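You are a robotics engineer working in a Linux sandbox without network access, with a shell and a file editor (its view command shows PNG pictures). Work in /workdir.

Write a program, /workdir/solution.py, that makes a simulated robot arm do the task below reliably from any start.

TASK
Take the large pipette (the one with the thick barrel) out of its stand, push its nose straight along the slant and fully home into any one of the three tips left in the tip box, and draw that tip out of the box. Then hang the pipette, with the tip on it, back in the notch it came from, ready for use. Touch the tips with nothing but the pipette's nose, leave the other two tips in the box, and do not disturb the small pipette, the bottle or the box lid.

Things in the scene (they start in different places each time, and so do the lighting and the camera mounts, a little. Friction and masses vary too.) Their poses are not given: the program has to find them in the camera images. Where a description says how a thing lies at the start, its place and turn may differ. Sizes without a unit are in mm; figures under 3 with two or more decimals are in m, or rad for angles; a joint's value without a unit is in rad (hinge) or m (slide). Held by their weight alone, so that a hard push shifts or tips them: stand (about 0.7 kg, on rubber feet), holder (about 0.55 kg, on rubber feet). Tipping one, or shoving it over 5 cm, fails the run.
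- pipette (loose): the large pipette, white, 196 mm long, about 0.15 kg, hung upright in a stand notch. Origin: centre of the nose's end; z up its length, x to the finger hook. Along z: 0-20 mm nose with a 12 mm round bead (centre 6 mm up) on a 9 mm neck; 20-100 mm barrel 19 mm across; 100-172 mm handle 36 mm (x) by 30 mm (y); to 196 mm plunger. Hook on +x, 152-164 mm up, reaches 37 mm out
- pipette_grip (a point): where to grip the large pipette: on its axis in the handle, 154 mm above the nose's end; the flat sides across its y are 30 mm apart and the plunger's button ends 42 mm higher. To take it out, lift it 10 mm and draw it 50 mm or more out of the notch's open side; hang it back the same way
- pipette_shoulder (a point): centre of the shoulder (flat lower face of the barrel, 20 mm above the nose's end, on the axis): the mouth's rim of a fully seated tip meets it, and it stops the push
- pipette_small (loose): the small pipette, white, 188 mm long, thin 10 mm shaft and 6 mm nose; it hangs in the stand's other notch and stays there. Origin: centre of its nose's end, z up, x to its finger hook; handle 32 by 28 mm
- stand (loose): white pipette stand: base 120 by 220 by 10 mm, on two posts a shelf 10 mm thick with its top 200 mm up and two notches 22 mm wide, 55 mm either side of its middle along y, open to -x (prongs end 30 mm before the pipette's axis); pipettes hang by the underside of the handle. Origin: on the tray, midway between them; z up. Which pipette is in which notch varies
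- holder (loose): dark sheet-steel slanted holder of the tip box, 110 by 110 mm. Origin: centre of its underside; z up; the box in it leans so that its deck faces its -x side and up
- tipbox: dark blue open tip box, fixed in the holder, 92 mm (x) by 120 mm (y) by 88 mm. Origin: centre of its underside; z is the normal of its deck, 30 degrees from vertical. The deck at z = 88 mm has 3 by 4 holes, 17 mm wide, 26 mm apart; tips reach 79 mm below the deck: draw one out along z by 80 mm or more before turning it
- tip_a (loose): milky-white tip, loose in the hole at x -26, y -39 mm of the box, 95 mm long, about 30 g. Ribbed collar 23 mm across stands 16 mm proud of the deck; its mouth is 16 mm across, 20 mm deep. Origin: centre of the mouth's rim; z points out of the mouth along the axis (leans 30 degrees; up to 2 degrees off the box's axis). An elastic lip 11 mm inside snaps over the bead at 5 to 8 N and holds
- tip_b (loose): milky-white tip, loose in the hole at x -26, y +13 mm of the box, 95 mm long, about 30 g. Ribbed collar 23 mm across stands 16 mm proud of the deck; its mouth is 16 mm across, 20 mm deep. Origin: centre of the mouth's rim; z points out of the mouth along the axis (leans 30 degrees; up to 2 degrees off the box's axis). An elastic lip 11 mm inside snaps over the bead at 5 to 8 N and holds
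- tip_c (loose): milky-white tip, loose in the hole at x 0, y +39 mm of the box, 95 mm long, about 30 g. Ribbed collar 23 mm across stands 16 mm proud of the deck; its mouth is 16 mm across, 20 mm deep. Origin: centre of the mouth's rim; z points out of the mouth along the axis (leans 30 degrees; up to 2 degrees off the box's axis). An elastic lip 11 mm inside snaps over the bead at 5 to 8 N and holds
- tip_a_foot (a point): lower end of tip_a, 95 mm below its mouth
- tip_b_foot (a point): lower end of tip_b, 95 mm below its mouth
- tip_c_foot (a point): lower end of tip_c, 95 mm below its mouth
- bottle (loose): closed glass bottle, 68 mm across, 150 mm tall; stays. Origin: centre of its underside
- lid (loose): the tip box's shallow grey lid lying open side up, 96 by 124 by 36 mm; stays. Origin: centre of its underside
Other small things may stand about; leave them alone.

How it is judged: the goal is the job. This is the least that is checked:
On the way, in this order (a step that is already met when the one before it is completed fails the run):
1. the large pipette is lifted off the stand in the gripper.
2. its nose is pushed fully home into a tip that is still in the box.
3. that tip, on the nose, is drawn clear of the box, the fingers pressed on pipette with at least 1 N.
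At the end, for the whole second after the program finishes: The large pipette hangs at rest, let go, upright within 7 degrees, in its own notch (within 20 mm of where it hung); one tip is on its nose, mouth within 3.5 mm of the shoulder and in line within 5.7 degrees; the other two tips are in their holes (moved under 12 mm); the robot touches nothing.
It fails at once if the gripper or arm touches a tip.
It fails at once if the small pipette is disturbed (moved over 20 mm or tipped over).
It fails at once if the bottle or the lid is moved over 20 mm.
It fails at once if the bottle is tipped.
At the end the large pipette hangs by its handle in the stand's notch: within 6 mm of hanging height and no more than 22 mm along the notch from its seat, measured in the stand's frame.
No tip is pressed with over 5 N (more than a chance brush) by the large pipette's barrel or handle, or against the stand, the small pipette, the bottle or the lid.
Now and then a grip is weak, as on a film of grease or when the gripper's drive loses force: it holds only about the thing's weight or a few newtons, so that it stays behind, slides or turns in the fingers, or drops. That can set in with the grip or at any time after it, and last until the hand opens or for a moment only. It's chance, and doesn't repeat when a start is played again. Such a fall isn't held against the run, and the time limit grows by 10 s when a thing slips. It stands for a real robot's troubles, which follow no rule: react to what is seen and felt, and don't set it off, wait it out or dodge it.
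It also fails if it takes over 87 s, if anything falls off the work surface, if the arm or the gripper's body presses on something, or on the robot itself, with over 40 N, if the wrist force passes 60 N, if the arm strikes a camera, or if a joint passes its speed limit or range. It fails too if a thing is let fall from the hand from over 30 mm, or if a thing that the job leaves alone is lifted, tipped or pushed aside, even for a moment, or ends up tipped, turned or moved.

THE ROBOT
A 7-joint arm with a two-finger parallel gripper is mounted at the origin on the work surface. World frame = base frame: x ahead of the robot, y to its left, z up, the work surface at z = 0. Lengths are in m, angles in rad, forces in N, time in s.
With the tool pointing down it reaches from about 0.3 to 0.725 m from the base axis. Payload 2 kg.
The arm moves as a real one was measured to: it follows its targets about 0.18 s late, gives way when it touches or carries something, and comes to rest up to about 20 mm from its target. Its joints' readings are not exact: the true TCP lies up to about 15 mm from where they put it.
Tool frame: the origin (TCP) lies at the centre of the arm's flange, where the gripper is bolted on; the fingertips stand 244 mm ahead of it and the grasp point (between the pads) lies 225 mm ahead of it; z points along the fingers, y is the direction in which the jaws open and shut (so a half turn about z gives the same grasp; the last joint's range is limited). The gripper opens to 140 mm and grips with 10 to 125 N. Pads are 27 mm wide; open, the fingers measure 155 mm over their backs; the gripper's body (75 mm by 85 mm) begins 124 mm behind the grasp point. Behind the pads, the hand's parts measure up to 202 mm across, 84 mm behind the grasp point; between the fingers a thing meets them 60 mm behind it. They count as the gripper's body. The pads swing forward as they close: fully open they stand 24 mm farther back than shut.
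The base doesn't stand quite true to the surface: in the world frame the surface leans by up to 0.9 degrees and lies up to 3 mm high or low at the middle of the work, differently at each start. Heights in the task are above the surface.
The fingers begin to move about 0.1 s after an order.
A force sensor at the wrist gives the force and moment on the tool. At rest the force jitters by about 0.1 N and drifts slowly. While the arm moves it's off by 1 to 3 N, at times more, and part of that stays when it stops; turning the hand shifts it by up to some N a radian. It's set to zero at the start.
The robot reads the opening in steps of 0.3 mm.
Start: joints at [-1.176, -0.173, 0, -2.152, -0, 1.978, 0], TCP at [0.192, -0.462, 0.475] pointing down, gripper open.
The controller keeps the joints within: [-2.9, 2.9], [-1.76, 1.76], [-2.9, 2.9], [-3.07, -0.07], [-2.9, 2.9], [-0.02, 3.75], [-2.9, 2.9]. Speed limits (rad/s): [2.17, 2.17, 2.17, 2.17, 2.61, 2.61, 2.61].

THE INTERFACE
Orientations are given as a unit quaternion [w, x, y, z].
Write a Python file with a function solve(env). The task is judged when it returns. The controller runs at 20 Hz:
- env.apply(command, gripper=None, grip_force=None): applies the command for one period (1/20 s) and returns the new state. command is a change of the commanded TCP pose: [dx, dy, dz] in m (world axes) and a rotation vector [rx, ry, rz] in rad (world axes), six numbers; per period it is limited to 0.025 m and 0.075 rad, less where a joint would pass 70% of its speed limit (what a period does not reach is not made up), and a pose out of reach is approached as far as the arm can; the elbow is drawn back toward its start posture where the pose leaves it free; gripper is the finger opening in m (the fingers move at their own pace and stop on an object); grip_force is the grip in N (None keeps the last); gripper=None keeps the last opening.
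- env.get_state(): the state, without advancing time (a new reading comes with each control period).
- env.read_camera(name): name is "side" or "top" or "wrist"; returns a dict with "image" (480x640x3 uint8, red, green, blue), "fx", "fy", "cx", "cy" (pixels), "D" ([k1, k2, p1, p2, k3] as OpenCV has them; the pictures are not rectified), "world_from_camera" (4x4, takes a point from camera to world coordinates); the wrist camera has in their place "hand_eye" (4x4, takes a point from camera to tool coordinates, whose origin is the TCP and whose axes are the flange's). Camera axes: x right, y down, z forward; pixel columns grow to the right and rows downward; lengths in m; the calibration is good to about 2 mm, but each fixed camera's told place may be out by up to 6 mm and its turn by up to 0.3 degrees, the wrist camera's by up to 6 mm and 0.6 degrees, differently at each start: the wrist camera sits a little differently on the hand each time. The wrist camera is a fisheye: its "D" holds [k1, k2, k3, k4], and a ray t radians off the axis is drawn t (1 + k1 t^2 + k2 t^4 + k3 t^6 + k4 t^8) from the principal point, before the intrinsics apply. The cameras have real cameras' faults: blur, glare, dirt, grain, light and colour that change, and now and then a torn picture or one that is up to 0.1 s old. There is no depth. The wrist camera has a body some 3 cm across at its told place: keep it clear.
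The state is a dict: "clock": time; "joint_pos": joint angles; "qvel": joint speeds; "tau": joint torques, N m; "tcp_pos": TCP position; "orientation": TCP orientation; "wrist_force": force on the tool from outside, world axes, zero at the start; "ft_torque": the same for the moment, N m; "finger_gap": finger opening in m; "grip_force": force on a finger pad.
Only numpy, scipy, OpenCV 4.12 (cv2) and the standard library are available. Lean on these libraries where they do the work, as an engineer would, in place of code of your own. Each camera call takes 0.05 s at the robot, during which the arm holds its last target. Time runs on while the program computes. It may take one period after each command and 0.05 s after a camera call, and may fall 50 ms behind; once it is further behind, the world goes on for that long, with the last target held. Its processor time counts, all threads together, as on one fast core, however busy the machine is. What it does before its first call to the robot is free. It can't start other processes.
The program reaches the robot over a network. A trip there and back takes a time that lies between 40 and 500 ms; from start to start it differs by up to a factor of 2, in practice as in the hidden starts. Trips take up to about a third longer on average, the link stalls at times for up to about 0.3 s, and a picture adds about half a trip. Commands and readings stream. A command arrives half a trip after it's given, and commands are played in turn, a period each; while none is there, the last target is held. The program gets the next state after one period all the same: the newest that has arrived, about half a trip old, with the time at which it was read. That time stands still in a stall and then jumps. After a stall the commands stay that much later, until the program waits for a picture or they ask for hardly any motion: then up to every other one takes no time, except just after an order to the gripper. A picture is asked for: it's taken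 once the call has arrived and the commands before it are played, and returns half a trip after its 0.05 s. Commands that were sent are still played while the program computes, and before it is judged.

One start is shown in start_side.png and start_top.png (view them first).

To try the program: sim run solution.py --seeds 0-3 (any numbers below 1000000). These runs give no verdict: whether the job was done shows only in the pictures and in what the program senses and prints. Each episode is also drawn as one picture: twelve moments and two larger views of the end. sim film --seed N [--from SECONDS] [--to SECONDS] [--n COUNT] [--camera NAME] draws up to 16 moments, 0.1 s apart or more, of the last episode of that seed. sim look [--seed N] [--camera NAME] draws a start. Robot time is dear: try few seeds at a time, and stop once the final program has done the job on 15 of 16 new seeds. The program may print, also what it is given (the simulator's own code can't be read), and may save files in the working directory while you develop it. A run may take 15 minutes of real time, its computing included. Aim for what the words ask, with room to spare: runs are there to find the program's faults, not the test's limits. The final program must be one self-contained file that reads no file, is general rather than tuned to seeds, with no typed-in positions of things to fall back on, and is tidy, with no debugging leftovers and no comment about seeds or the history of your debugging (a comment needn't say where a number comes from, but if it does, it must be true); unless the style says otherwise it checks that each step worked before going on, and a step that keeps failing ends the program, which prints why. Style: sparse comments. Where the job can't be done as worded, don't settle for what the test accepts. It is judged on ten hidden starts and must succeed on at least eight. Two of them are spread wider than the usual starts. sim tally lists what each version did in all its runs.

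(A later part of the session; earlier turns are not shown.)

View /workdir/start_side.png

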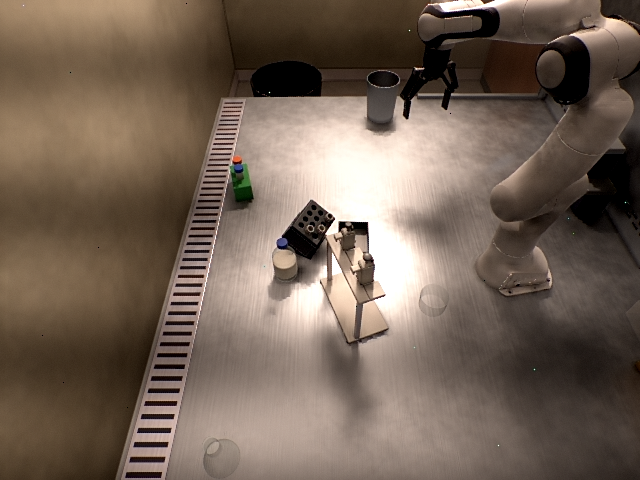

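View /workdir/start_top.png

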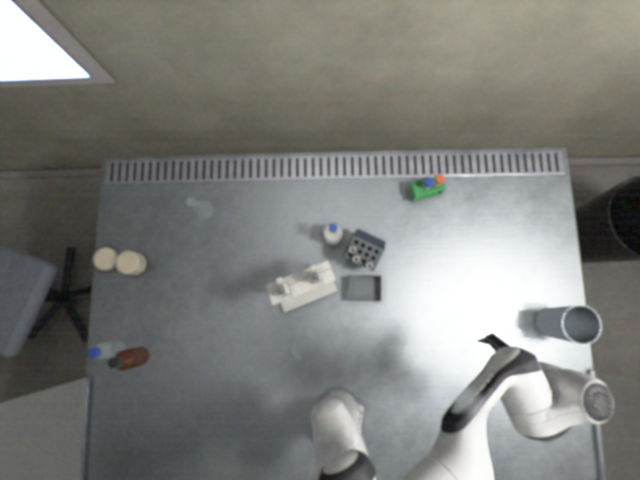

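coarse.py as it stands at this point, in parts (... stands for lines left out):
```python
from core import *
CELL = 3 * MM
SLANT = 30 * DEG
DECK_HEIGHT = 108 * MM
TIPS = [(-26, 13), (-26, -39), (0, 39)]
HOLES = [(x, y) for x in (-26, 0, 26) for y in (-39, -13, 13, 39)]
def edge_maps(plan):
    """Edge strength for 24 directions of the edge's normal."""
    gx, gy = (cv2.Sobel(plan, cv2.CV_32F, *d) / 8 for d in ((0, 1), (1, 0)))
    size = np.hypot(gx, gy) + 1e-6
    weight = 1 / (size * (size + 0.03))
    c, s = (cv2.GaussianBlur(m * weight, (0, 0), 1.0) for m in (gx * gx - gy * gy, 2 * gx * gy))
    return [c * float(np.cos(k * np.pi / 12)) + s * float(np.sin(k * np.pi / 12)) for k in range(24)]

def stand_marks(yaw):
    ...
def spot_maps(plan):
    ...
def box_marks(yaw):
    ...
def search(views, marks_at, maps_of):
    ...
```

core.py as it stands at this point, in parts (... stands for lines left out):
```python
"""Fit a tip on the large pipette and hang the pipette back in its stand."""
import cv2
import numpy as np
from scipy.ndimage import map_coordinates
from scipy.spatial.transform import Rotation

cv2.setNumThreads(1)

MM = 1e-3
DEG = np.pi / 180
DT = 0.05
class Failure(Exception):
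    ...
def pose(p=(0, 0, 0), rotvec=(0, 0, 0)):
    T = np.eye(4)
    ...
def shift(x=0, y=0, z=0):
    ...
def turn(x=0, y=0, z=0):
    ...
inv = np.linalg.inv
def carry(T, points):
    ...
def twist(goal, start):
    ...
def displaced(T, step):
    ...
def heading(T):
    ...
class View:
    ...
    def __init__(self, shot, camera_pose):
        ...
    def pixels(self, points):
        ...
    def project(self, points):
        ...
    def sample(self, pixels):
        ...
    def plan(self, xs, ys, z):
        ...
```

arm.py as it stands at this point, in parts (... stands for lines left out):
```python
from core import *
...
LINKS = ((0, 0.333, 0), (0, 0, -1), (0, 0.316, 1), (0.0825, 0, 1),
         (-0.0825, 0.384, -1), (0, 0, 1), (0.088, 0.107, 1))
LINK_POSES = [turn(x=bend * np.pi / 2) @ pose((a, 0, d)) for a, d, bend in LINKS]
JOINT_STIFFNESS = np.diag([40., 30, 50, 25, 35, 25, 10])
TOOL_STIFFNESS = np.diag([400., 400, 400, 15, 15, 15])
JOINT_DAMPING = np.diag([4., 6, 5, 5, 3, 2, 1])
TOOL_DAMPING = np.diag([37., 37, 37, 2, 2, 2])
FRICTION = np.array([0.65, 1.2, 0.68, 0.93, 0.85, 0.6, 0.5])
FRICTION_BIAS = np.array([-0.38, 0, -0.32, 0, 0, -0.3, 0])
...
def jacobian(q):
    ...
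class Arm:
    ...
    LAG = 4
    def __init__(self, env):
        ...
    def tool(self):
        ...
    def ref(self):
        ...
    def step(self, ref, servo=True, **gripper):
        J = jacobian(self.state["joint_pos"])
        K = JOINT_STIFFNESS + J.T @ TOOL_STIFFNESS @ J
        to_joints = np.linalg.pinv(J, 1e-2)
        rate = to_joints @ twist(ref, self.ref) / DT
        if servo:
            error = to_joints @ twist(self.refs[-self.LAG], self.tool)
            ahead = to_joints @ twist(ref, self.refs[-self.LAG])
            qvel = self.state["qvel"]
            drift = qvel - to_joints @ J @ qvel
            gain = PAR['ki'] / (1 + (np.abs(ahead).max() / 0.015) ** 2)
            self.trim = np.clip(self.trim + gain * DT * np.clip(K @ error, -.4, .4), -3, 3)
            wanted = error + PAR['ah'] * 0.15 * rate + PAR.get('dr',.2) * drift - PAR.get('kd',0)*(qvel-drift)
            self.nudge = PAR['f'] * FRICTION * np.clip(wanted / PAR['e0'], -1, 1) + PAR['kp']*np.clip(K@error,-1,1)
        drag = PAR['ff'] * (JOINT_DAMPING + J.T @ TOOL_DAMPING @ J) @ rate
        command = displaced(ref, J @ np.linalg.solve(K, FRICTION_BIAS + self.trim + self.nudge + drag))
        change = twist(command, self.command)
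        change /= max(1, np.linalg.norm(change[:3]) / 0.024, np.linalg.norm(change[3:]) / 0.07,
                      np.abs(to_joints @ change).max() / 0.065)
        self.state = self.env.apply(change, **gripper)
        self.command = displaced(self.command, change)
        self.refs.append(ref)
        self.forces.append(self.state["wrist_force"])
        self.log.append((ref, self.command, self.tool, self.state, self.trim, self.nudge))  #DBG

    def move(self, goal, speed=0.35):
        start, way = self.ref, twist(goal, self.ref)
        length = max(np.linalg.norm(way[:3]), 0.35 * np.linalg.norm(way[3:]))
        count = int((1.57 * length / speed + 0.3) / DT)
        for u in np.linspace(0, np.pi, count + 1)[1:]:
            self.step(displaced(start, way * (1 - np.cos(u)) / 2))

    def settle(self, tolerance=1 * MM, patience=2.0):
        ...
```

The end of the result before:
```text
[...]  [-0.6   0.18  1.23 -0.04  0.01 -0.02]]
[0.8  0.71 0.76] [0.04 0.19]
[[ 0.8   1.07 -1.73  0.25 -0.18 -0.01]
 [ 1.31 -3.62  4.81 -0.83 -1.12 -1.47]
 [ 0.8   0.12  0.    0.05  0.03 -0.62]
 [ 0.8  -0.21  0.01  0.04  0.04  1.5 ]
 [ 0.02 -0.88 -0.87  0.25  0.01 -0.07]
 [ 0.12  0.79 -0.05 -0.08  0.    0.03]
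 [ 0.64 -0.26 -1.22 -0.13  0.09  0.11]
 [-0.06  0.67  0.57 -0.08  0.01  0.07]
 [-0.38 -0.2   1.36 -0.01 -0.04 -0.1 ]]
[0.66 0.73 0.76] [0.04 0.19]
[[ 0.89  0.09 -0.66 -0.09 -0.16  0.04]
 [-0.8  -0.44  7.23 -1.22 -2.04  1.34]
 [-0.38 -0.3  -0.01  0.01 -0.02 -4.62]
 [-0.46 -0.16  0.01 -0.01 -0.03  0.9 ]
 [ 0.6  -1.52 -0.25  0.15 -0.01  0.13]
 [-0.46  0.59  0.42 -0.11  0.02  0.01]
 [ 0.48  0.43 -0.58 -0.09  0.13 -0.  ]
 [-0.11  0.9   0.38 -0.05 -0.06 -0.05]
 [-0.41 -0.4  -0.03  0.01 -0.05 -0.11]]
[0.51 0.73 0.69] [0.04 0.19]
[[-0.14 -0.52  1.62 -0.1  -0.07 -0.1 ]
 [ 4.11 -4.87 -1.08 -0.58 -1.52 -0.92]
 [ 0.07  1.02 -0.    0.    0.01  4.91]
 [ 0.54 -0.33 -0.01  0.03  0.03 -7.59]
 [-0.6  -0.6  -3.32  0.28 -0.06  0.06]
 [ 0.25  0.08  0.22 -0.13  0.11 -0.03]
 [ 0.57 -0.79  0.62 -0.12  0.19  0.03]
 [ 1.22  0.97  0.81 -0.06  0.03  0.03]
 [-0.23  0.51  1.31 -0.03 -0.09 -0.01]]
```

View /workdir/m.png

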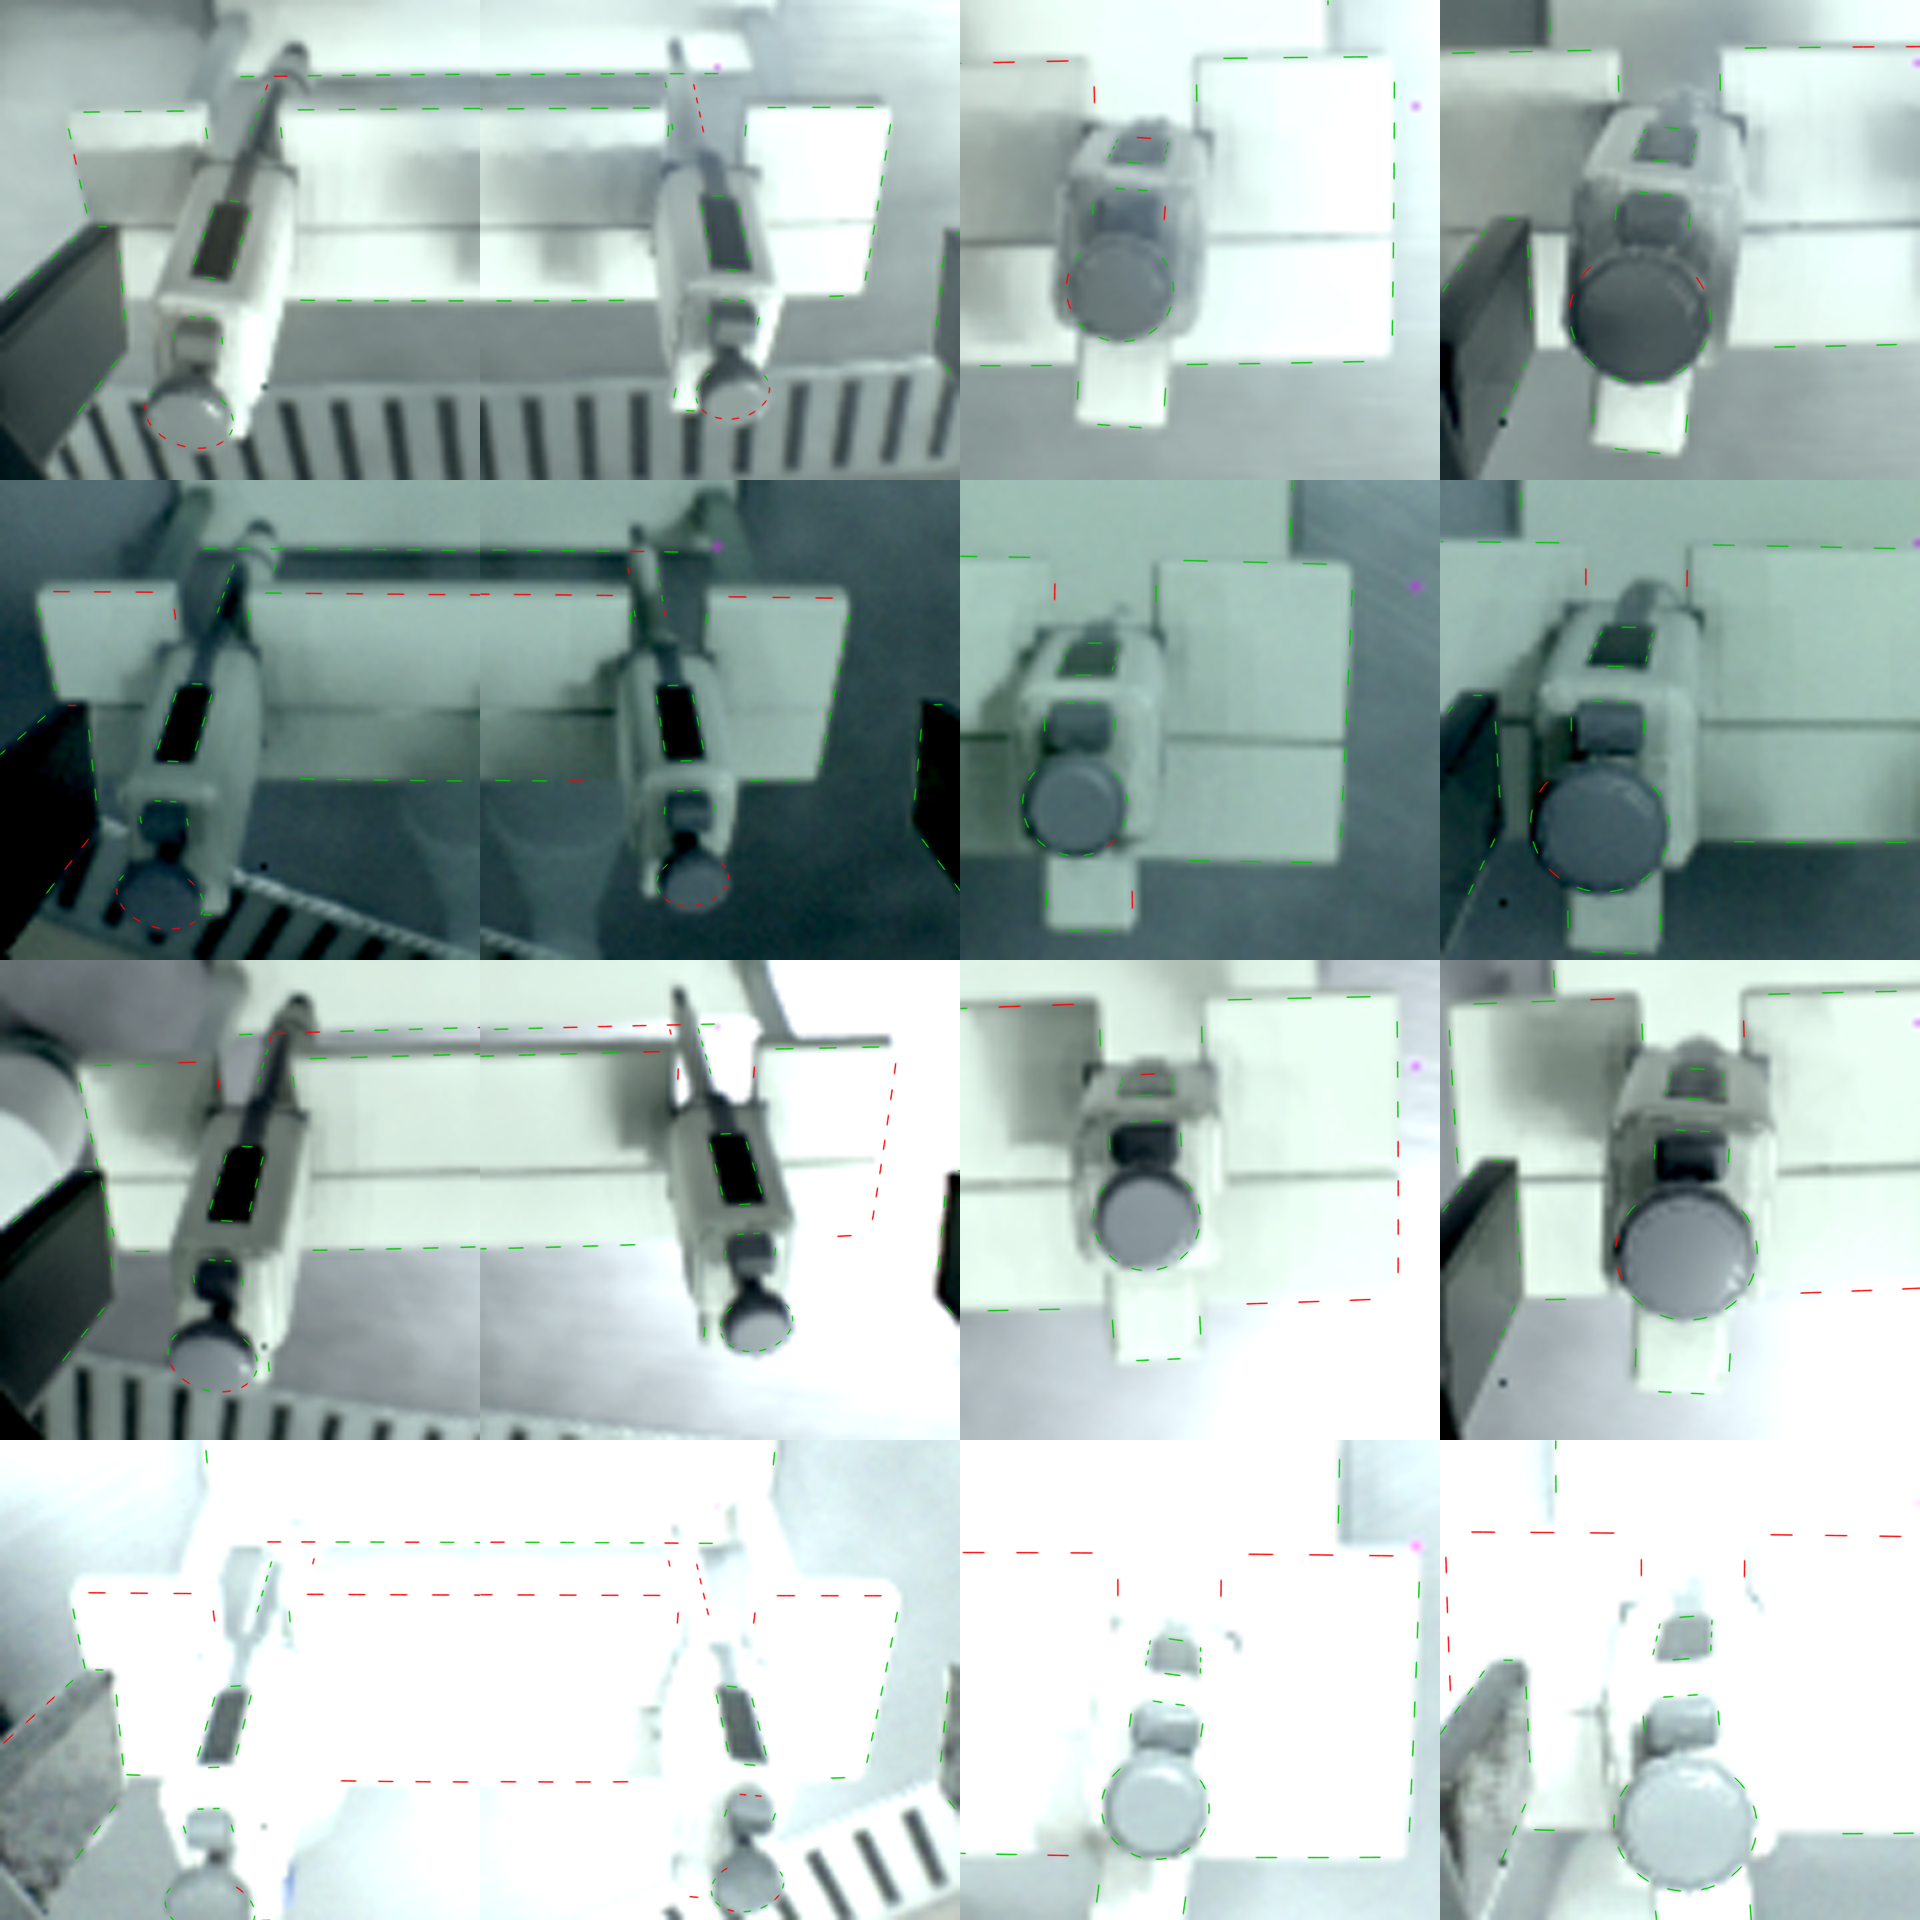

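```bash
cd /workdir; export OPENBLAS_NUM_THREADS=1; mkdir -p src; cp core.py src/a_core.py; sed '1d;/#DBG/d' vis.py > src/c_fit.py
cat > src/b_search.py <<'E'
# ---------------------------------------------------------------- rough search with the fixed cameras

CELL = 3 * MM
DECK = shift(z=112) @ turn(y=-30 * DEG)
HOLES = [(x, y) for x in (-26, 0, 26) for y in (-39, -13, 13, 39)]
TIPS = [(-26, 13), (-26, -39), (0, 39)]


def edge_maps(plan):
    """Edge strength for 24 directions of the edge's normal."""
    gx, gy = (cv2.Sobel(plan, cv2.CV_32F, *order) / 8 for order in ((0, 1), (1, 0)))
    size = np.hypot(gx, gy) + 1e-6
    weight = 1 / (size * (size + 0.03))
    c, s = (cv2.GaussianBlur(m * weight, (0, 0), 1.0) for m in (gx * gx - gy * gy, 2 * gx * gy))
    return [cv2.addWeighted(c, np.cos(a), s, np.sin(a), 0) for a in np.arange(24) * np.pi / 12]


def stand_marks(yaw):
    along, marks = round(yaw * 24 / np.pi), []
    for x0, x1, z in ((-60, 60, 10), (-25, 43, 200)):
        marks += [(x, y, z, along % 24) for x in (x0, x1) for y in range(-104, 105, 13)]
        marks += [(x, y, z, (along + 12) % 24) for y in (-110, 110) for x in range(x0 + 5, x1, 8)]
    return marks


def spot_maps(plan):
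    """Strength of dark spots and of light spots."""
    spots = cv2.GaussianBlur(plan, (0, 0), 1.3) - cv2.GaussianBlur(plan, (0, 0), 3)
    spots /= np.abs(spots) + 0.06
    return [-spots, spots]


def box_marks(_yaw):
    dark = [(x, y, 0) for x, y in HOLES if (x, y) not in TIPS]
    light = [(x, y, 14) for x, y in TIPS] + [(13, -52, 0)]
    light += [(x, y, 0) for x in (13, 39) for y in (-26, 0, 26)]
    return [(*np.round(carry(DECK, np.array(p) * MM) / MM), kind)
            for kind, points in enumerate((dark, light)) for p in points]


def search(views, marks_at, maps_of):
    """Likeliest poses on the bench, best first, of marks (x, y, z in mm, and a map's index)."""
    pad, nx, ny = 45, 165, 385
    xs = 0.30 + CELL * np.arange(-pad, nx + pad)
    ys = -0.55 + CELL * np.arange(-pad, ny + pad)
    levels = {mark[2] for mark in marks_at(0)}
    maps = [{z: maps_of(view.plan(xs, ys, z * MM)) for z in levels} for view in views]
    yaws = np.arange(-88, 89, 4) * DEG
    scores = np.zeros((len(yaws), nx, ny), np.float32)
    for yaw, total in zip(yaws, scores):
        marks = marks_at(yaw)
        cells = np.rint(carry(turn(z=yaw), np.array(marks)[:, :3] * MM) / CELL).astype(int) + pad
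        for view_maps in maps:
            score = np.zeros((nx, ny), np.float32)
            for (i, j, _), (_, _, z, kind) in zip(cells, marks):
                score += view_maps[z][kind][i:i + nx, j:j + ny]
            # The cameras disagree by some millimetres.
            total += 0.8 * cv2.dilate(score, np.ones((5, 5))) + 0.2 * score
    found = []
    for _ in range(3):
        k, i, j = np.unravel_index(scores.argmax(), scores.shape)
        found.append(pose((xs[i + pad], ys[j + pad], 0), (0, 0, yaws[k])))
        scores[max(k - 3, 0):k + 4, max(i - 6, 0):i + 7, max(j - 6, 0):j + 7] = -np.inf
    return found
E
cat > src/d_shapes.py <<'E'
# ---------------------------------------------------------------- what things look like

def hand_shape(gap):
    half = gap / MM / 2
    end = 144 + np.sqrt(100 ** 2 - (half - 5) ** 2)
    pieces, blocks = [], [(-30, -100, 40), (30, 100, 90)]
    for side in (-1, 1):
        face, back = side * (half + 1), side * (half + 7)
        inside = (0, side * (half + 3), end - 20)
        pieces += line((-9, face, end), (9, face, end), inside, DARK, 6)
        pieces += line((12.5, face, end - 4), (12.5, face, end - 34), inside, DARK)
        pieces += line((-12, back, end - 4), (-12, back, end - 44), inside, DARK)
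        pieces += line((-12, face + side, end), (-12, back - side, end), inside, DARK)
        blocks += [(-11, face + side, end - 70), (11, back - side, end - 1),
                   (-20, face + side * 2, 98), (20, side * (half + 35), end - 66),
                   (-14, face * 0.6 + side * 9, 60), (20, side * (half + 45), end - 105)]
    return Shape(pieces, blocks)


def stand_shape():
    pieces = outline([(-60, -110, 10), (-60, 110, 10), (60, 110, 10), (60, -110, 10)], LIGHT, 16, 4)
    pieces += line((43.4, -107, 200), (43.4, 107, 200), (10, 0, 200), LIGHT, 12)
    blocks = [(16, -110, 190), (43, 110, 200)]
    for y0, y1 in ((-110, -66.3), (-43.7, 43.7), (66.3, 110)):
        prong = (-5, (y0 + y1) / 2, 200)
        pieces += line((-25.8, y0 + 2, 200), (-25.8, y1 - 2, 200), prong, LIGHT, 12)
        for y in (y0, y1):
            pieces += line((-23, y, 200), (40 if abs(y) == 110 else 14, y, 200), prong, LIGHT, 9)
        blocks += [(-25, y0, 190), (16, y1, 200)]
    for y in (-102, 102):
        blocks += [(26, y - 7, 10), (40, y + 7, 190)]
    return Shape(pieces, blocks)


def pipette_shape(x, y, top, button, barrel, display):
    """From the handle's half widths and top, two radii, and the heights of the display's ends."""
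    low, high = display
    front, hook = -x - 0.8, (x + 8, 0, top - 8)
    ejector = (6 - x, 0, top + 6)
    pieces = arc((0, 0, top + 21.2), button, DARK, 10, -140, 140)
    pieces += outline([(front, -5, low), (front, 5, low), (front, 5, high), (front, -5, high)], DARK)
    pieces += line((2.5 - x, -4, top + 2.3), (2.5 - x, 4, top + 2.3), ejector, DARK, 4)
    pieces += line((x + 18, -6, top - 8), (x + 18, 6, top - 8), hook, LIGHT, 6)
    for side in (-1, 1):
        pieces += line((2.5 - x, side * 6, top + 6), (8.5 - x, side * 6, top + 6), ejector, DARK)
        pieces += line((x + 7, side * 8.5, top - 8), (x + 16, side * 8.5, top - 8), hook, LIGHT)
    pieces += arc((0, 0, 20), barrel, EITHER, 4, 100, 260)
    core = 0.65 * barrel
    return Shape(pieces, [(-x, -y, 100), (x, y, top), (-6, -6, top), (6, 6, top + 21),
                          (x, -8, top - 20), (x + 17, 8, top - 9), (-core, -core, 20), (core, core, 100)])


def hole_shape(x, y, filled):
    if filled:
        return Shape(arc((x, y, 16), 11.5, LIGHT), [(x - 10, y - 10, 0), (x + 10, y + 10, 15)])
    return Shape(arc((x, y, 0), 8.5, DARK))


STAND = stand_shape()
LARGE = pipette_shape(18, 15, 172, 11, 9.5, (128, 162.5))
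SMALL = pipette_shape(16, 14, 164, 9, 5, (124.5, 158))
E
cat > src/e_arm.py <<'E'
# ---------------------------------------------------------------- arm

LINKS = [turn(x=bend * np.pi / 2) @ pose((a, 0, d)) for a, d, bend in (
    (0, 0.333, 0), (0, 0, -1), (0, 0.316, 1), (0.0825, 0, 1),
    (-0.0825, 0.384, -1), (0, 0, 1), (0.088, 0.107, 1))]
JOINT_STIFFNESS = np.diag([40., 30, 50, 25, 35, 25, 10])
TOOL_STIFFNESS = np.diag([400., 400, 400, 15, 15, 15])
JOINT_DAMPING = np.diag([4., 6, 5, 5, 3, 2, 1])
TOOL_DAMPING = np.diag([37., 37, 37, 2, 2, 2])
FRICTION = np.array([0.62, 1.14, 0.65, 0.88, 0.8, 0.57, 0.47])
FRICTION_BIAS = np.array([-0.38, 0, -0.32, 0, 0, -0.3, 0])
SAG = 2.0


def jacobian(q):
    T, frames = np.eye(4), []
    for link, angle in zip(LINKS, q):
        T = T @ link @ turn(z=angle)
        frames.append(T)
    axes, origins = np.array(frames)[:, :3, 2], np.array(frames)[:, :3, 3]
    return np.vstack([np.cross(axes, T[:3, 3] - origins).T, axes.T])


def stretch(tool):
    """Rough distance from shoulder to wrist for a tool pose; the elbow allows 0.20 to 0.72 m."""
    x, y, z = carry(inv(tool), np.array([0, 0, 0.333]))
    return np.hypot(np.hypot(x, y) - 0.088, z + 0.107)


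class Arm:
    """Follows a reference pose, offsetting the commands against friction, drag and load."""

    LAG = 4

    def __init__(self, env):
        self.env = env
        self.state = env.get_state()
        self.command = self.tool
        self.refs = deque([self.tool] * self.LAG, self.LAG)
        self.forces = deque([self.state["wrist_force"]], 3)
        self.trim = np.zeros(7)
        self.weight = 0.0

    @property
    def tool(self):
        rotation = Rotation.from_quat(np.roll(self.state["orientation"], -1))
        return pose(self.state["tcp_pos"], rotation.as_rotvec())

    @property
    def ref(self):
        return self.refs[-1]

    @property
    def force(self):
        return np.mean(self.forces, 0)

    def step(self, ref, servo=True, wrench=(0,) * 6, **gripper):
        """One period. Without `servo` errors are left alone: the arm rests, or yields to contact."""
        J = jacobian(self.state["joint_pos"])
        K = JOINT_STIFFNESS + J.T @ TOOL_STIFFNESS @ J
        to_joints = np.linalg.pinv(J, 1e-2)
        rate = to_joints @ twist(ref, self.ref) / DT
        wanted = 0.38 * rate
        if servo:
            error = to_joints @ twist(self.refs[0], self.tool)
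            pace = np.abs(to_joints @ twist(ref, self.refs[0])).max()
            self.trim += 1.1 * DT * np.clip(K @ error, -0.4, 0.4) / (1 + (pace / 0.015) ** 2)
            self.trim = np.clip(self.trim, -2, 2)
            qvel = self.state["qvel"]
            elbow_drift = qvel - to_joints @ J @ qvel
            wanted += error + 0.38 * elbow_drift - 0.03 * qvel
        torque = (self.trim + FRICTION_BIAS + FRICTION * np.clip(wanted / 0.002, -1, 1)
                  + (JOINT_DAMPING + J.T @ TOOL_DAMPING @ J) @ rate
                  + J.T @ (wrench + force_at([0, 0, self.weight], 0.26 * ref[:3, 2])) + SAG * J[2])
        change = twist(displaced(ref, J @ np.linalg.solve(K, torque)), self.command)
        change /= max(1, norm(change[:3]) / 0.024, norm(change[3:]) / 0.07,
                      np.abs(to_joints @ change).max() / 0.065)
        self.state = self.env.apply(change, **gripper)
        self.command = displaced(self.command, change)
        self.refs.append(ref)
        self.forces.append(self.state["wrist_force"])

    def move(self, goal, speed=0.35, carried=np.eye(4), stop=None):
        """Take the frame `carried` (given in the tool's) straight to goal; False if `stop` ends it."""
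        start, back = self.ref @ carried, inv(carried)
        way = twist(goal, start)
        length = max(norm(way[:3]), norm(twist(goal @ back, self.ref)[:3]), 0.3 * norm(way[3:]))
        for u in np.linspace(0, np.pi, int((1.57 * length / speed + 0.3) / DT))[1:]:
            self.step(displaced(start, way * (1 - np.cos(u)) / 2) @ back)
            if stop and stop():
                self.adopt()
                return False
        return True

    def settle(self, tolerance=1.0, patience=1.5, reach=0.25):
        """Wait until the point `reach` ahead of the flange rests within `tolerance` mm of its goal."""
        point, calm = np.array([0, 0, reach]), 0
        for _ in range(round(patience / DT)):
            before = carry(self.tool, point)
            self.step(self.ref)
            now = carry(self.tool, point)
            good = norm(now - carry(self.ref, point)) < tolerance * MM and norm(now - before) < 0.3 * MM
            calm = calm + 1 if good else 0
            if calm == 3:
                return

    def rest(self, seconds):
        for _ in range(round(seconds / DT)):
            self.step(self.ref, servo=False)

    def adopt(self):
        """Make the pose that the arm has its reference."""
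        self.refs.extend([self.tool] * self.LAG)

    def fingers(self, gap, force):
        self.step(self.ref, servo=False, gripper=gap, grip_force=force)
        self.rest(0.3)
        for _ in range(15):
            before = self.state
            self.rest(0.15)
            fresh = self.state["clock"] > before["clock"] + 0.08
            if fresh and abs(self.state["finger_gap"] - before["finger_gap"]) < 0.2 * MM and (
                    abs(self.state["finger_gap"] - gap) < 3 * MM
                    or gap < self.state["finger_gap"] and self.state["grip_force"] > 0):
                return


def force_at(force, lever):
    return np.r_[force, np.cross(lever, force)]
E
cat > src/f_job.py <<'E'
# ---------------------------------------------------------------- the job

DOWN = turn(x=np.pi)
OPEN = 80 * MM
GRIP_FORCE = 60
SEAT_FORCE = 11.5
NOSE_REACH = 0.379


def grip_pose(pitch):
    """The tool's pose in the pipette's frame, its flange leaning to -x by `pitch`."""
    return shift(z=154) @ turn(y=-pitch) @ shift(z=225) @ DOWN


def seat(side):
    return shift(5, 55 * side, 100)


def slip(now, before):
    """How far the pipette's grip point or nose has moved in the hand, in mm."""
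    points = np.array([[0, 0, 0], [0, 0, 154 * MM]])
    return norm(carry(now, points) - carry(before, points), axis=1).max() / MM


class Job:
    """Poses are kept as the joint readings see them, and are measured anew from close by."""

    def __init__(self, env):
        self.env = env
        self.arm = Arm(env)
        self.mount = Frame(np.eye(4), 3.5, 0.35)
        self.pads = []
        self.stand = self.side = self.hung = self.deck = self.held = None

    # ---- seeing

    def look(self):
        self.arm.rest(0.15)
        shot = self.env.read_camera("wrist")
        self.arm.state = self.env.get_state()
        view = View(shot, self.arm.tool @ shot["hand_eye"])
        view.tool = self.arm.tool
        view.hand = self.in_hand(view, hand_shape(self.arm.state["finger_gap"]))
        return view

    def in_hand(self, view, shape, *chain):
        return Sighting(view, shape, [self.mount, inv(view.shot["hand_eye"]), *chain])

    def in_world(self, view, shape, *chain):
        return self.in_hand(view, shape, inv(view.tool), *chain)

    def holes(self, view, deck):
        return [self.in_world(view, hole_shape(*hole, hole in TIPS), deck) for hole in HOLES]

    def calibrate(self, view):
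        """Find how the camera sits on the hand from where it sees the pads."""
        self.pads.append(view.hand)
        self.mount = Frame(np.eye(4), 3.5, 0.35)
        for pads in self.pads:
            pads.chain[0] = self.mount
        slide(self.mount, self.pads, lattice(9, 9, 7.5, 1.5))
        fit([self.mount], self.pads, (2, 2))

    def survey(self):
        self.calibrate(self.look())
        shots = [self.env.read_camera(name) for name in ("side", "top", "side")]
        views = [View(shot, shot["world_from_camera"]) for shot in shots]
        self.find_box(search(views, box_marks, spot_maps))
        self.find_stand(search(views, stand_marks, edge_maps))

    def find_box(self, guesses):
        for guess in guesses:
            self.arm.move(guess @ DECK @ turn(y=8 * DEG) @ shift(40, 0, 305) @ DOWN, 0.42)
            for _ in range(2):
                self.arm.settle(8)
                view = self.look()
                self.calibrate(view)
                deck = Frame(guess @ DECK, 8, (2, 2, 4))
                holes = self.holes(view, deck)
                slide(deck, holes, lattice(33, 33, 15, 3), [view.hand])
                fit([deck], [*holes, view.hand])
                if support(holes) > 0.55:
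                    self.deck = deck.pose
                    return
        raise Failure("the tip box was not found")

    def find_stand(self, guesses):
        for guess in guesses:
            risen = self.arm.ref.copy()
            risen[2, 3] = max(risen[2, 3], 0.54)
            self.arm.move(risen, 0.42)
            self.arm.move(guess @ shift(-135, 0, 540) @ turn(y=-20 * DEG) @ DOWN, 0.42)
            for _ in range(2):
                self.arm.settle(8)
                view = self.look()
                self.calibrate(view)
                stand = Frame(guess, 8, (1.5, 1.5, 3))
                parts = [self.in_world(view, STAND, stand)]
                parts += [self.in_world(view, LARGE, stand, seat(side)) for side in (-1, 1)]
                slide(stand, parts, lattice(30, 36, 15, 3), [view.hand])
                fit([stand], [*parts, view.hand], (6, 5, 4, 3, 2))
                if support(parts) > 0.25:
                    self.stand, self.stand_views = stand.pose, [view]
                    self.measure_stand((-1, 1))
                    return
        raise Failure("the stand was not found")

    def measure_stand(self, sides):
        """Fit the stand and both pipettes to its views, trying the large one on each of `sides`."""
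        results = []
        for side in sides:
            stand = Frame(self.stand, 5, 1.5)
            large = Frame(seat(side) if self.hung is None else self.hung, (2, 1, 0.2), (0.2, 0.2, 6))
            small = Frame(seat(-side), (2, 2, 0.2), (0.2, 0.2, 6))
            # The joint readings' error differs a little from pose to pose; the last view counts.
            errors = [Frame(view.error, 1.5, 0.25) for view in self.stand_views[:-1]]
            parts = [self.in_hand(view, shape, error, inv(view.tool), stand, *place)
                     for view, error in zip(self.stand_views, [*errors, np.eye(4)])
                     for shape, place in ((STAND, []), (LARGE, [large]), (SMALL, [small]))]
            hands = [view.hand for view in self.stand_views]
            fit([stand, large, small, *errors], parts + hands, (5, 4, 3, 2, 2))
            results.append((support(parts[1::3] + parts[2::3]), side, stand, large, errors, parts))
        _, self.side, stand, large, errors, parts = max(results, key=lambda result: result[0])
        self.stand = stand.pose
        for view, error in zip(self.stand_views, [*(e.pose for e in errors), np.eye(4)]):
            view.error = error
        return large.pose, support(parts[-2:-1])

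    def watch_stand(self, sides):
        """Take a new picture and return the large pipette's pose in the stand's frame."""
        for _ in range(3):
            self.stand_views = [*self.stand_views[:2], self.look()]
            hung, evidence = self.measure_stand(sides)
            if evidence > 0.3:
                return hung
            self.stand_views.pop()
        raise Failure("the large pipette is not seen hanging in its notch")

    def measure_held(self):
        """Update the pipette's pose in the hand; returns the view, with the hand and pipette in it."""
        for _ in range(3):
            view = self.look()
            steady = self.fit_held(view, self.held, (0.7, 0.5, 0.7), (0.3, 0.5, 0.7), (2, 2))
            moved = self.fit_held(view, self.held, (5, 0.5, 8), (0.3, 5, 0.7), (3, 2, 2), (12, 30))
            if max(steady[0], moved[0]) < 0.5:
                pivot = shift(z=225)
                turned = [pivot @ turn(y=a * DEG) @ inv(pivot) @ self.held for a in range(-36, 37, 6)]
                moved = max((self.fit_held(view, T, (5, 0.5, 8), (0.3, 5, 0.7), (3, 2), (12, 30))
                             for T in turned), key=lambda result: result[0])
            evidence, held, pipette = moved if moved[0] > steady[0] + 0.08 else steady
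            if evidence > 0.3 and self.arm.state["finger_gap"] > 25 * MM:
                self.held = held
                return view, [view.hand, pipette]
        raise Failure("the pipette is no longer in the hand")

    def fit_held(self, view, guess, mm, degrees, reaches, span=None):
        grip = Frame(guess @ shift(z=154), mm, degrees)
        pipette = self.in_hand(view, LARGE, grip, shift(z=-154))
        if span:
            slide(grip, [pipette], lattice(span[0], 0, span[1], 1.5), [view.hand])
        fit([grip], [pipette, view.hand], reaches)
        return support([pipette]), grip.pose @ shift(z=-154), pipette

    # ---- carrying

    def bring(self, goal, speed=0.35, stop=None):
        return self.arm.move(goal, speed, self.held, stop)

    def offset(self, frame):
        """Where the nose's end is in a frame, in mm."""
        return (inv(frame) @ self.arm.tool @ self.held)[:3, 3] / MM

    def guard(self, direction, limit):
        """A test for the force along `direction` having risen by `limit` since now."""
        before = self.arm.force
        return lambda: (self.arm.force - before) @ direction > limit

    def mouth(self, tip):
        return self.deck @ shift(*tip, 16)

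    def choose_pitch(self, hanging):
        """A grip pitch that shows the barrel to the camera and keeps stand and box within reach."""
        def cost(pitch):
            far = stretch(hanging @ shift(z=30) @ grip_pose(pitch))
            near = stretch(self.mouth(TIPS[0]) @ shift(z=-20) @ grip_pose(pitch))
            return max(far - 0.675, 0) ** 2 + max(0.255 - near, 0) ** 2 + (0.05 * (pitch - 5 * DEG)) ** 2
        return min(np.arange(-15, 21) * DEG, key=cost)

    def route(self, end):
        """Pipette poses from the notch's front to `end`, round the stand and above the bottle."""
        points = [np.array([-85, 55 * self.side, 255]) * MM]
        target = (inv(self.stand) @ end)[:3, 3]
        way = np.linspace(points[0], target, 40)
        if ((way[:, 0] > -70 * MM) & (np.abs(way[:, 1]) < 165 * MM)).any():
            points.append(np.array([-85, np.copysign(165, target[1]), 255]) * MM)
        poses = []
        for point in points:
            upright = self.stand @ pose(point)
            across = np.cross(upright[:3, 3], (0, 0, 1))
            leaning = [displaced(upright, np.r_[0, 0, 0, across / norm(across) * a * DEG])
                       for a in range(0, 25, 2)]
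            poses.append(next((T for T in leaning if stretch(T @ inv(self.held)) < 0.66), leaning[-1]))
        return poses

    # ---- steps

    def reach_pipette(self):
        """Put the open fingers round the large pipette's handle."""
        arm = self.arm
        arm.step(arm.ref, gripper=OPEN)
        for _ in range(3):
            if self.hung is not None:
                break
            side, hanging = self.side, self.stand @ seat(self.side)
            grip = grip_pose(self.choose_pitch(hanging))
            arm.move(hanging @ shift(-50, 0, 35) @ grip, 0.3)
            arm.move(hanging @ shift(-5, 0, 20) @ grip, 0.15)
            arm.settle(4)
            hung = self.watch_stand((-1, 1))
            if self.side == side:
                self.hung = hung
            else:
                arm.move(hanging @ shift(-60, 0, 35) @ grip, 0.15)
        if self.hung is None:
            raise Failure("the pipettes could not be told apart")
        grip = grip_pose(self.choose_pitch(self.stand @ self.hung))
        for attempt in range(5):
            arm.move(self.stand @ self.hung @ grip, 0.08)
            arm.settle(0.8)
            self.hung = self.watch_stand((self.side,))
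            miss = inv(self.stand @ self.hung @ shift(z=154)) @ arm.tool @ shift(z=225)
            if (np.abs(miss[:3, 3]) < np.array([2.5, 1, 2.5]) * (1 + attempt / 3) * MM).all():
                return
        raise Failure("the fingers could not be centred on the pipette")

    def take(self):
        arm = self.arm
        for _ in range(3):
            self.reach_pipette()
            arm.fingers(0, GRIP_FORCE)
            if 25 * MM < arm.state["finger_gap"] < 35 * MM:
                # The pads centre and square the handle; its pitch and height stay as they were.
                grip = inv(arm.tool) @ self.stand @ self.hung @ shift(z=154)
                pitch = np.arcsin(-grip[0, 2])
                self.held = pose(grip[:3, 3] * (1, 0, 1), (0, pitch, 0)) @ DOWN @ shift(z=-154)
                gripped = self.held
                arm.adopt()
                arm.weight = 1.5
                self.bring(self.stand @ shift(-2, 0, 10) @ self.hung, 0.04)
                arm.settle(1.5)
                self.measure_held()
                if slip(self.held, gripped) < 4:
                    if not self.bring(self.stand @ shift(-57, 0, 10) @ self.hung, 0.08,
                                      self.guard(self.stand[:3, 0], 6)):
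                        raise Failure("the pipette is caught in the notch")
                    return
                self.lower()
            arm.fingers(OPEN, GRIP_FORCE)
        raise Failure("the pipette could not be gripped")

    def aim(self, tip):
        """Bring the nose over a tip's mouth, by pictures that show both."""
        arm = self.arm
        for attempt in range(5):
            self.bring(self.mouth(tip) @ shift(z=10 if attempt else 22), 0.05 if attempt else 0.2)
            arm.settle(1 if attempt else 4, reach=NOSE_REACH)
            view, near = self.measure_held()
            deck = Frame(self.deck, (4, 4, 2.5), 0.5)
            holes = self.holes(view, deck)
            slide(deck, holes, lattice(9, 9, 0, 1), near)
            fit([deck], holes + near, (3, 2, 2))
            if support(holes) > 0.4:
                self.deck = deck.pose
                if attempt and norm(self.offset(self.mouth(tip))[:2]) < 2.5:
                    return
        raise Failure("the nose could not be lined up with the tip")

    def press(self, tip):
        """Push the nose into a tip; True if it went fully home."""
        arm, mouth = self.arm, self.mouth(tip)
        axis, free = mouth[:3, 2], arm.force
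        touched = self.guard(axis, 3)
        self.bring(mouth @ shift(z=-10), 0.025, touched)
        arm.rest(0.2)
        if self.offset(mouth)[2] > -5:
            return False
        ref, push, firm = arm.ref, 0.0, 0
        for _ in range(70):
            pressed = (arm.force - free) @ axis
            firm = firm + 1 if pressed > SEAT_FORCE - 1 else 0
            if firm == 6 or self.offset(mouth)[2] < -27:
                break
            push += np.clip(0.15 * (SEAT_FORCE - pressed), -1, 0.4)
            if (inv(mouth) @ ref @ self.held)[2, 3] > -20 * MM:
                ref = pose(-0.4 * MM * axis) @ ref
            arm.step(ref, servo=False, wrench=force_at(-push * axis, ref[:3, :3] @ self.held[:3, 3]))
        arm.adopt()
        for share in (0.75, 0.5, 0.25):
            arm.step(arm.ref, servo=False, wrench=force_at(-share * push * axis, ref[:3, :3] @ self.held[:3, 3]))
        deepest = arm.ref
        self.measure_held()
        return firm == 6 and (inv(mouth) @ deepest @ self.held)[2, 3] < -15.5 * MM

    def draw_out(self, tip):
        """Back off along the slant; True if the tip came along."""
        mouth = self.mouth(tip)
        x, y, _ = self.offset(mouth)
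        self.bring(mouth @ shift(x, y, 5), 0.05)
        if not self.bring(mouth @ shift(x, y, 125), 0.14, self.guard(-mouth[:3, 2], 6)):
            raise Failure("the tip is jammed in the box")
        self.arm.settle(5, reach=NOSE_REACH)
        view, near = self.measure_held()
        deck = Frame(self.deck, 3, 0.3)
        holes = self.holes(view, deck)
        filled = holes.pop(HOLES.index(tip))
        slide(deck, holes, lattice(6, 6, 0, 1), near)
        empty = self.in_world(view, hole_shape(*tip, False), deck)
        for hole in (empty, filled):
            fit([deck], [hole, *holes, *near], (2,))
        return support([empty]) > support([filled])

    def fetch_tip(self):
        """From the notch's front to the box and back; True if a tip is now on the nose."""
        tip = TIPS[0]
        clear = self.mouth(tip) @ shift(z=125)
        for waypoint in (*self.route(clear), clear):
            self.bring(waypoint)
        seated = False
        for _ in range(3):
            self.aim(tip)
            before = self.held
            seated = self.press(tip)
            if seated or slip(self.held, before) > 3:
                break
        on_nose = self.draw_out(tip)
        for waypoint in reversed(self.route(clear)):
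            self.bring(waypoint)
        return seated and on_nose

    def lower(self):
        """Set the handle down on the shelf."""
        arm = self.arm
        place = inv(self.stand) @ arm.ref @ self.held
        place[2, 3] = 99 * MM
        self.bring(self.stand @ place, 0.02, self.guard(self.stand[:3, 2], 3.5))
        arm.weight = 0.0
        arm.rest(0.25)

    def hang(self):
        arm = self.arm
        place = seat(self.side) @ shift(x=-1.5)
        for _ in range(3):
            self.bring(self.stand @ place @ shift(-54, 0, 10), 0.25)
            arm.settle(3)
            view, near = self.measure_held()
            shelf = Frame(self.stand @ shift(z=200), 1.5, 0.2)
            stand = self.in_world(view, STAND, shelf, shift(z=-200))
            small = self.in_world(view, SMALL, shelf, shift(z=-200), turned := Frame(seat(-self.side), 1, (0.2, 0.2, 6)))
            fit([shelf, turned], [stand, small, *near])
            self.stand = shelf.pose @ shift(z=-200)
            self.bring(self.stand @ place @ shift(-43, 0, 9), 0.04)
            arm.settle(0.8, reach=0.29)
            if self.bring(self.stand @ place @ shift(z=8), 0.04, self.guard(-self.stand[:3, 0], 3)):
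                arm.settle(1.5, 0.6, reach=0.29)
                self.lower()
                self.hung = place
                arm.fingers(OPEN, GRIP_FORCE)
                return
        raise Failure("the pipette does not enter its notch")

    def run(self):
        self.survey()
        for _ in range(2):
            self.take()
            fitted = self.fetch_tip()
            self.hang()
            if fitted:
                break
        self.hung = self.watch_stand((self.side,))
        self.arm.move(self.stand @ shift(-60, 0, 30) @ inv(self.stand) @ self.arm.ref, 0.15)
        self.arm.rest(0.3)
        if not fitted:
            raise Failure("no tip could be seated on the nose")


def solve(env):
    try:
        Job(env).run()
        print("Done: the pipette hangs in its notch with a tip on it.")
    except Failure as reason:
        print(f"Stopped: {reason}.")
E
sed -i 's/^import cv2$/from collections import deque\n\nimport cv2/; s/^from scipy.ndimage/from numpy.linalg import inv, norm\nfrom scipy.ndimage/; /^inv = np.linalg.inv/,+2d' src/a_core.py; sed -i 's/np.linalg.norm/norm/g' src/c_fit.py
cat > wrap.py <<'E'
import pickle,time,traceback
np.set_printoptions(precision=1,suppress=True,linewidth=200)
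LOG=[];VIEWS=[];TAG=[''];_solve=solve
def mm(t): return t/np.r_[[MM]*3,[DEG]*3]
_step=Arm.step
def step(s,ref,**k): _step(s,ref,**k);LOG.append((ref,s.command,s.tool,s.state,s.trim.copy(),TAG[-1]))
Arm.step=step
_look=Job.look
def look(s): v=_look(s);v.tag=' '.join(TAG[-2:])+' %.1f'%s.arm.state['clock'];v.ov={};v.sup=[];v.gap=s.arm.state['finger_gap'];v.pre=dict(held=s.held,stand=s.stand,deck=s.deck,side=s.side,mount=s.mount.pose);VIEWS.append(v);return v
Job.look=look
_sup=support
def support(ss):
    r=_sup(ss);ss[-1].view.sup.append(round(float(r)*100))
    for s in ss:
        k=s.shape.points[0,0].tobytes()
        if k not in s.view.ov or r>=s.view.ov[k][0]: s.view.ov[k]=(r,s.view.pixels(carry(s.pose,s.shape.points[s.seen])),s.support)
    return r
def hook(n):
    f=getattr(Job,n)
    def g(s,*a,**k):
        TAG.append(n);b={x:getattr(s,x) for x in('stand','deck')};r=f(s,*a,**k);TAG.pop();o=''
        if n=='measure_held': o=f"grip {mm(twist(s.held@shift(z=154),shift(z=225)@DOWN))} nose {s.held[:3,3]*1e3} {VIEWS[-1].sup} gap {s.arm.state['finger_gap']*1e3:.1f} N {s.arm.state['grip_force']:.0f}"
        elif n in('take','fetch_tip'): o=str(r)
        elif n=='press': o=f"{r} {s.offset(s.mouth(a[0]))} q {s.arm.state['joint_pos']}"
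        elif n=='lower': o=f"{s.offset(s.stand)}"
        else:
            o=' '.join(f"d{x} {mm(twist(inv(b[x]@Z)@getattr(s,x)@Z,np.eye(4)))}" for x,Z in(('stand',shift(z=200)),('deck',shift())) if b[x] is not None and b[x] is not getattr(s,x))+f" {VIEWS[-1].sup} side {s.side} "+(str(r) if n=='draw_out' else str(mm(twist(r,seat(s.side)))) if n=='watch_stand' else '')
        print('%.1f'%s.arm.state['clock'],n,o);return r
    setattr(Job,n,g)
for n in 'find_box find_stand watch_stand measure_held take aim press draw_out fetch_tip lower hang'.split(): hook(n)
def solve(env):
    try: _solve(env)
    except Exception: print(traceback.format_exc())
    finally:
        f='/workdir/d/r_%d.pkl'%time.time_ns();print(f);pickle.dump((LOG,[dict(shot=v.shot,tool=v.tool,tag=v.tag,ov=v.ov,gap=v.gap,pre=v.pre) for v in VIEWS]),open(f,'wb'))
E
cat > build.sh <<'E'
cd /workdir; python3 -c "
import glob
open('solution.py','w').write('\n\n\n'.join(open(f).read().strip('\n') for f in sorted(glob.glob('src/*.py')))+'\n')"; cat solution.py wrap.py > dev.py
E
cat > go.sh <<'E'
cd /workdir; sh build.sh; sim run dev.py --seeds $1 > out.txt; cat out.txt >> all.txt
awk '/^seed [0-9]+:/{s=$2+0} /d\/r_/{print "mv "$1" d/s"s".pkl"}' out.txt | sh; grep -v 'd/r_\|printed:' out.txt | sed 's/(forces smoothed.*limit)//'
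E
cat > show.py <<'E'
import pickle,sys,cv2,numpy as np
I=[]
for a in sys.argv[2:]:
  for v in pickle.load(open(f'd/s{a}.pkl','rb'))[1][1:]:
    if sys.argv[1] not in v['tag']: continue
    r=95 if 'find' in v['tag'] or 'hang' in v['tag'] else 52;k=240/r;o=np.array((330,255))-r
    im=cv2.resize((255*(v['shot']['image'][o[1]:o[1]+2*r,o[0]:o[0]+2*r,::-1]/255)**.75).astype('u1'),(480,480),interpolation=cv2.INTER_CUBIC)
    for _,U,W in v['ov'].values():
        for u,w in zip((U-o+.5)*k-.5,W): cv2.polylines(im,[np.rint(u[1:4]*16).astype(np.int32)],False,(0,200,0) if w>.35 else (0,0,255),1,cv2.LINE_AA,4)
    cv2.putText(im,a+' '+v['tag'],(4,16),0,.55,(0,140,255),2);I.append(im)
n=4;I+=[I[0]*0]*(-len(I)%n);cv2.imwrite('m.jpg',np.vstack([np.hstack(I[k:k+n]) for k in range(0,len(I),n)]))
E
sh go.sh 0-1
```

```text
seed 0: ran (44.5 s, 1.26 s of it while the program computed)
  peaks : {'wrist_N': 11.46, 'joint_speed': 0.48}
    4.0 find_box  [91] side None 
    8.0 find_stand  [48, 64, 42, 61] side -1 
    10.8 watch_stand dstand [-0.6 -3.6 -3.7 -0.3 -0.2 -0.1] [64, 40, 75] side -1 [ 0.3  0.8 -0.  -0.   0.1  5. ]
    12.6 watch_stand dstand [-1.3  0.5 -0.6  0.1 -0.3  0.5] [65, 75] side -1 [ 0.9  1.2 -0.   0.1  0.2  4.8]
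    13.5 watch_stand dstand [ 0.2  0.1 -0.4  0.   0.   0. ] [66, 75] side -1 [ 0.7  1.4 -0.   0.2  0.3  4.7]
    15.6 measure_held grip [-0.6 -0.   1.1  0.   1.9 -0.3] nose [  4.6  -0.1 380. ] [64, 66] gap 28.2 N 60
    16.9 take None
    22.4 measure_held grip [-0.7 -0.2  1.   0.   2.3 -0.4] nose [  5.6  -0.3 379.9] [62, 68] gap 28.2 N 60
    24.0 measure_held grip [-0.8 -0.1  0.9  0.1  2.2 -0.3] nose [  5.   -0.3 379.8] [60, 62] gap 28.2 N 60
    24.0 aim ddeck [-0.2  0.1  0.1 -0.  -0.2 -0.2] [60, 62, 77] side -1 
    28.2 measure_held grip [-0.9 -0.1  0.9  0.1  2.3 -0.3] nose [  5.3  -0.4 379.8] [56, 60] gap 28.2 N 60
    28.2 press True [  3.2   0.6 -19.1] q [-0.1 -0.8 -0.2 -2.9 -0.1  2.6 -0.1]
    32.0 measure_held grip [-0.9 -0.3  0.8  0.   2.3 -0.3] nose [  5.2  -0.4 379.7] [65, 67] gap 28.2 N 60
    32.0 draw_out  [65, 67, 60, 8] side -1 True
    34.2 fetch_tip True
    36.3 measure_held grip [-0.6 -0.1  0.6  0.   2.3 -0.5] nose [  5.6  -0.3 379.5] [62, 62] gap 28.2 N 60
    40.8 lower [  3.3 -54.4 100.2]
    41.5 hang dstand [-1.1  0.7  0.5  0.  -0.1  0. ] [62, 62] side -1 
    41.8 watch_stand dstand [-0.4 -0.1 -1.2 -0.1 -0.1 -0.2] [53, 63] side -1 [-0.1  0.2  0.  -0.   0.   0.7]
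    Done: the pipette hangs in its notch with a tip on it.
seed 1: ran (44.28 s, 1.17 s of it while the program computed)
  peaks : {'wrist_N': 11.31, 'joint_speed': 0.41}
    4.1 find_box  [89] side None 
    7.9 find_stand  [57, 60, 45, 63] side -1 
    10.8 watch_stand dstand [ 1.9 -1.2 -2.1 -0.4  0.8 -0.2] [68, 39, 78] side -1 [ 0.8 -0.5  0.   0.1  0.1 -1.8]
    12.6 watch_stand dstand [-0.2  0.5  0.1 -0.1 -0.  -0. ] [68, 71] side -1 [ 0.7 -0.5  0.   0.1  0.1 -1.9]
    13.4 watch_stand dstand [ 0.  -0.   0.1 -0.  -0.  -0.1] [67, 68] side -1 [ 0.7 -0.5  0.   0.1  0.1 -1.9]
    15.5 measure_held grip [-0.3  0.1  0.3 -0.  -4.9  0.1] nose [-13.5   0.1 378.8] [67, 67] gap 28.5 N 60
    16.8 take None
    21.9 measure_held grip [-0.4  0.1  0.2  0.  -4.5  0.2] nose [-12.5   0.  378.7] [73, 74] gap 28.5 N 60
    23.5 measure_held grip [-0.5  0.   0.2  0.1 -4.4  0.2] nose [-12.4  -0.2 378.7] [71, 71] gap 28.5 N 60
    23.5 aim ddeck [ 1.8  1.7  2.1  0.  -0.2  0.1] [71, 71, 71] side -1 
    28.2 measure_held grip [-0.6 -0.   0.1  0.1 -4.6  0.1] nose [-13.   -0.4 378.6] [69, 68] gap 28.5 N 60
    28.2 press True [  2.7  -0.5 -22.5] q [-0.1 -0.4  0.2 -2.6 -0.7  2.5  1.4]
    31.7 measure_held grip [-0.5  0.  -0.   0.  -4.5  0.2] nose [-12.7  -0.1 378.5] [68, 68] gap 28.5 N 60
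    31.7 draw_out  [68, 68, 62, 18] side -1 True
    33.7 fetch_tip True
    35.9 measure_held grip [-0.5 -0.  -0.1  0.  -4.8  0.2] nose [-13.5  -0.1 378.3] [67, 65] gap 28.5 N 60
    40.6 lower [  3.7 -55.4 100.3]
    41.2 hang dstand [-0.3  0.5  0.3  0.   0.1  0.1] [67, 65] side -1 
    41.6 watch_stand dstand [ 0.3 -0.2 -0.1  0.  -0.1  0. ] [61, 35] side -1 [ 0.4 -0.5 -0.   0.1  0.1 -1.4]
    Done: the pipette hangs in its notch with a tip on it.
seed 0 drawn, picture: /workdir/pics/film_30_0.png
seed 1 drawn, picture: /workdir/pics/film_30_1.png
2 run
```

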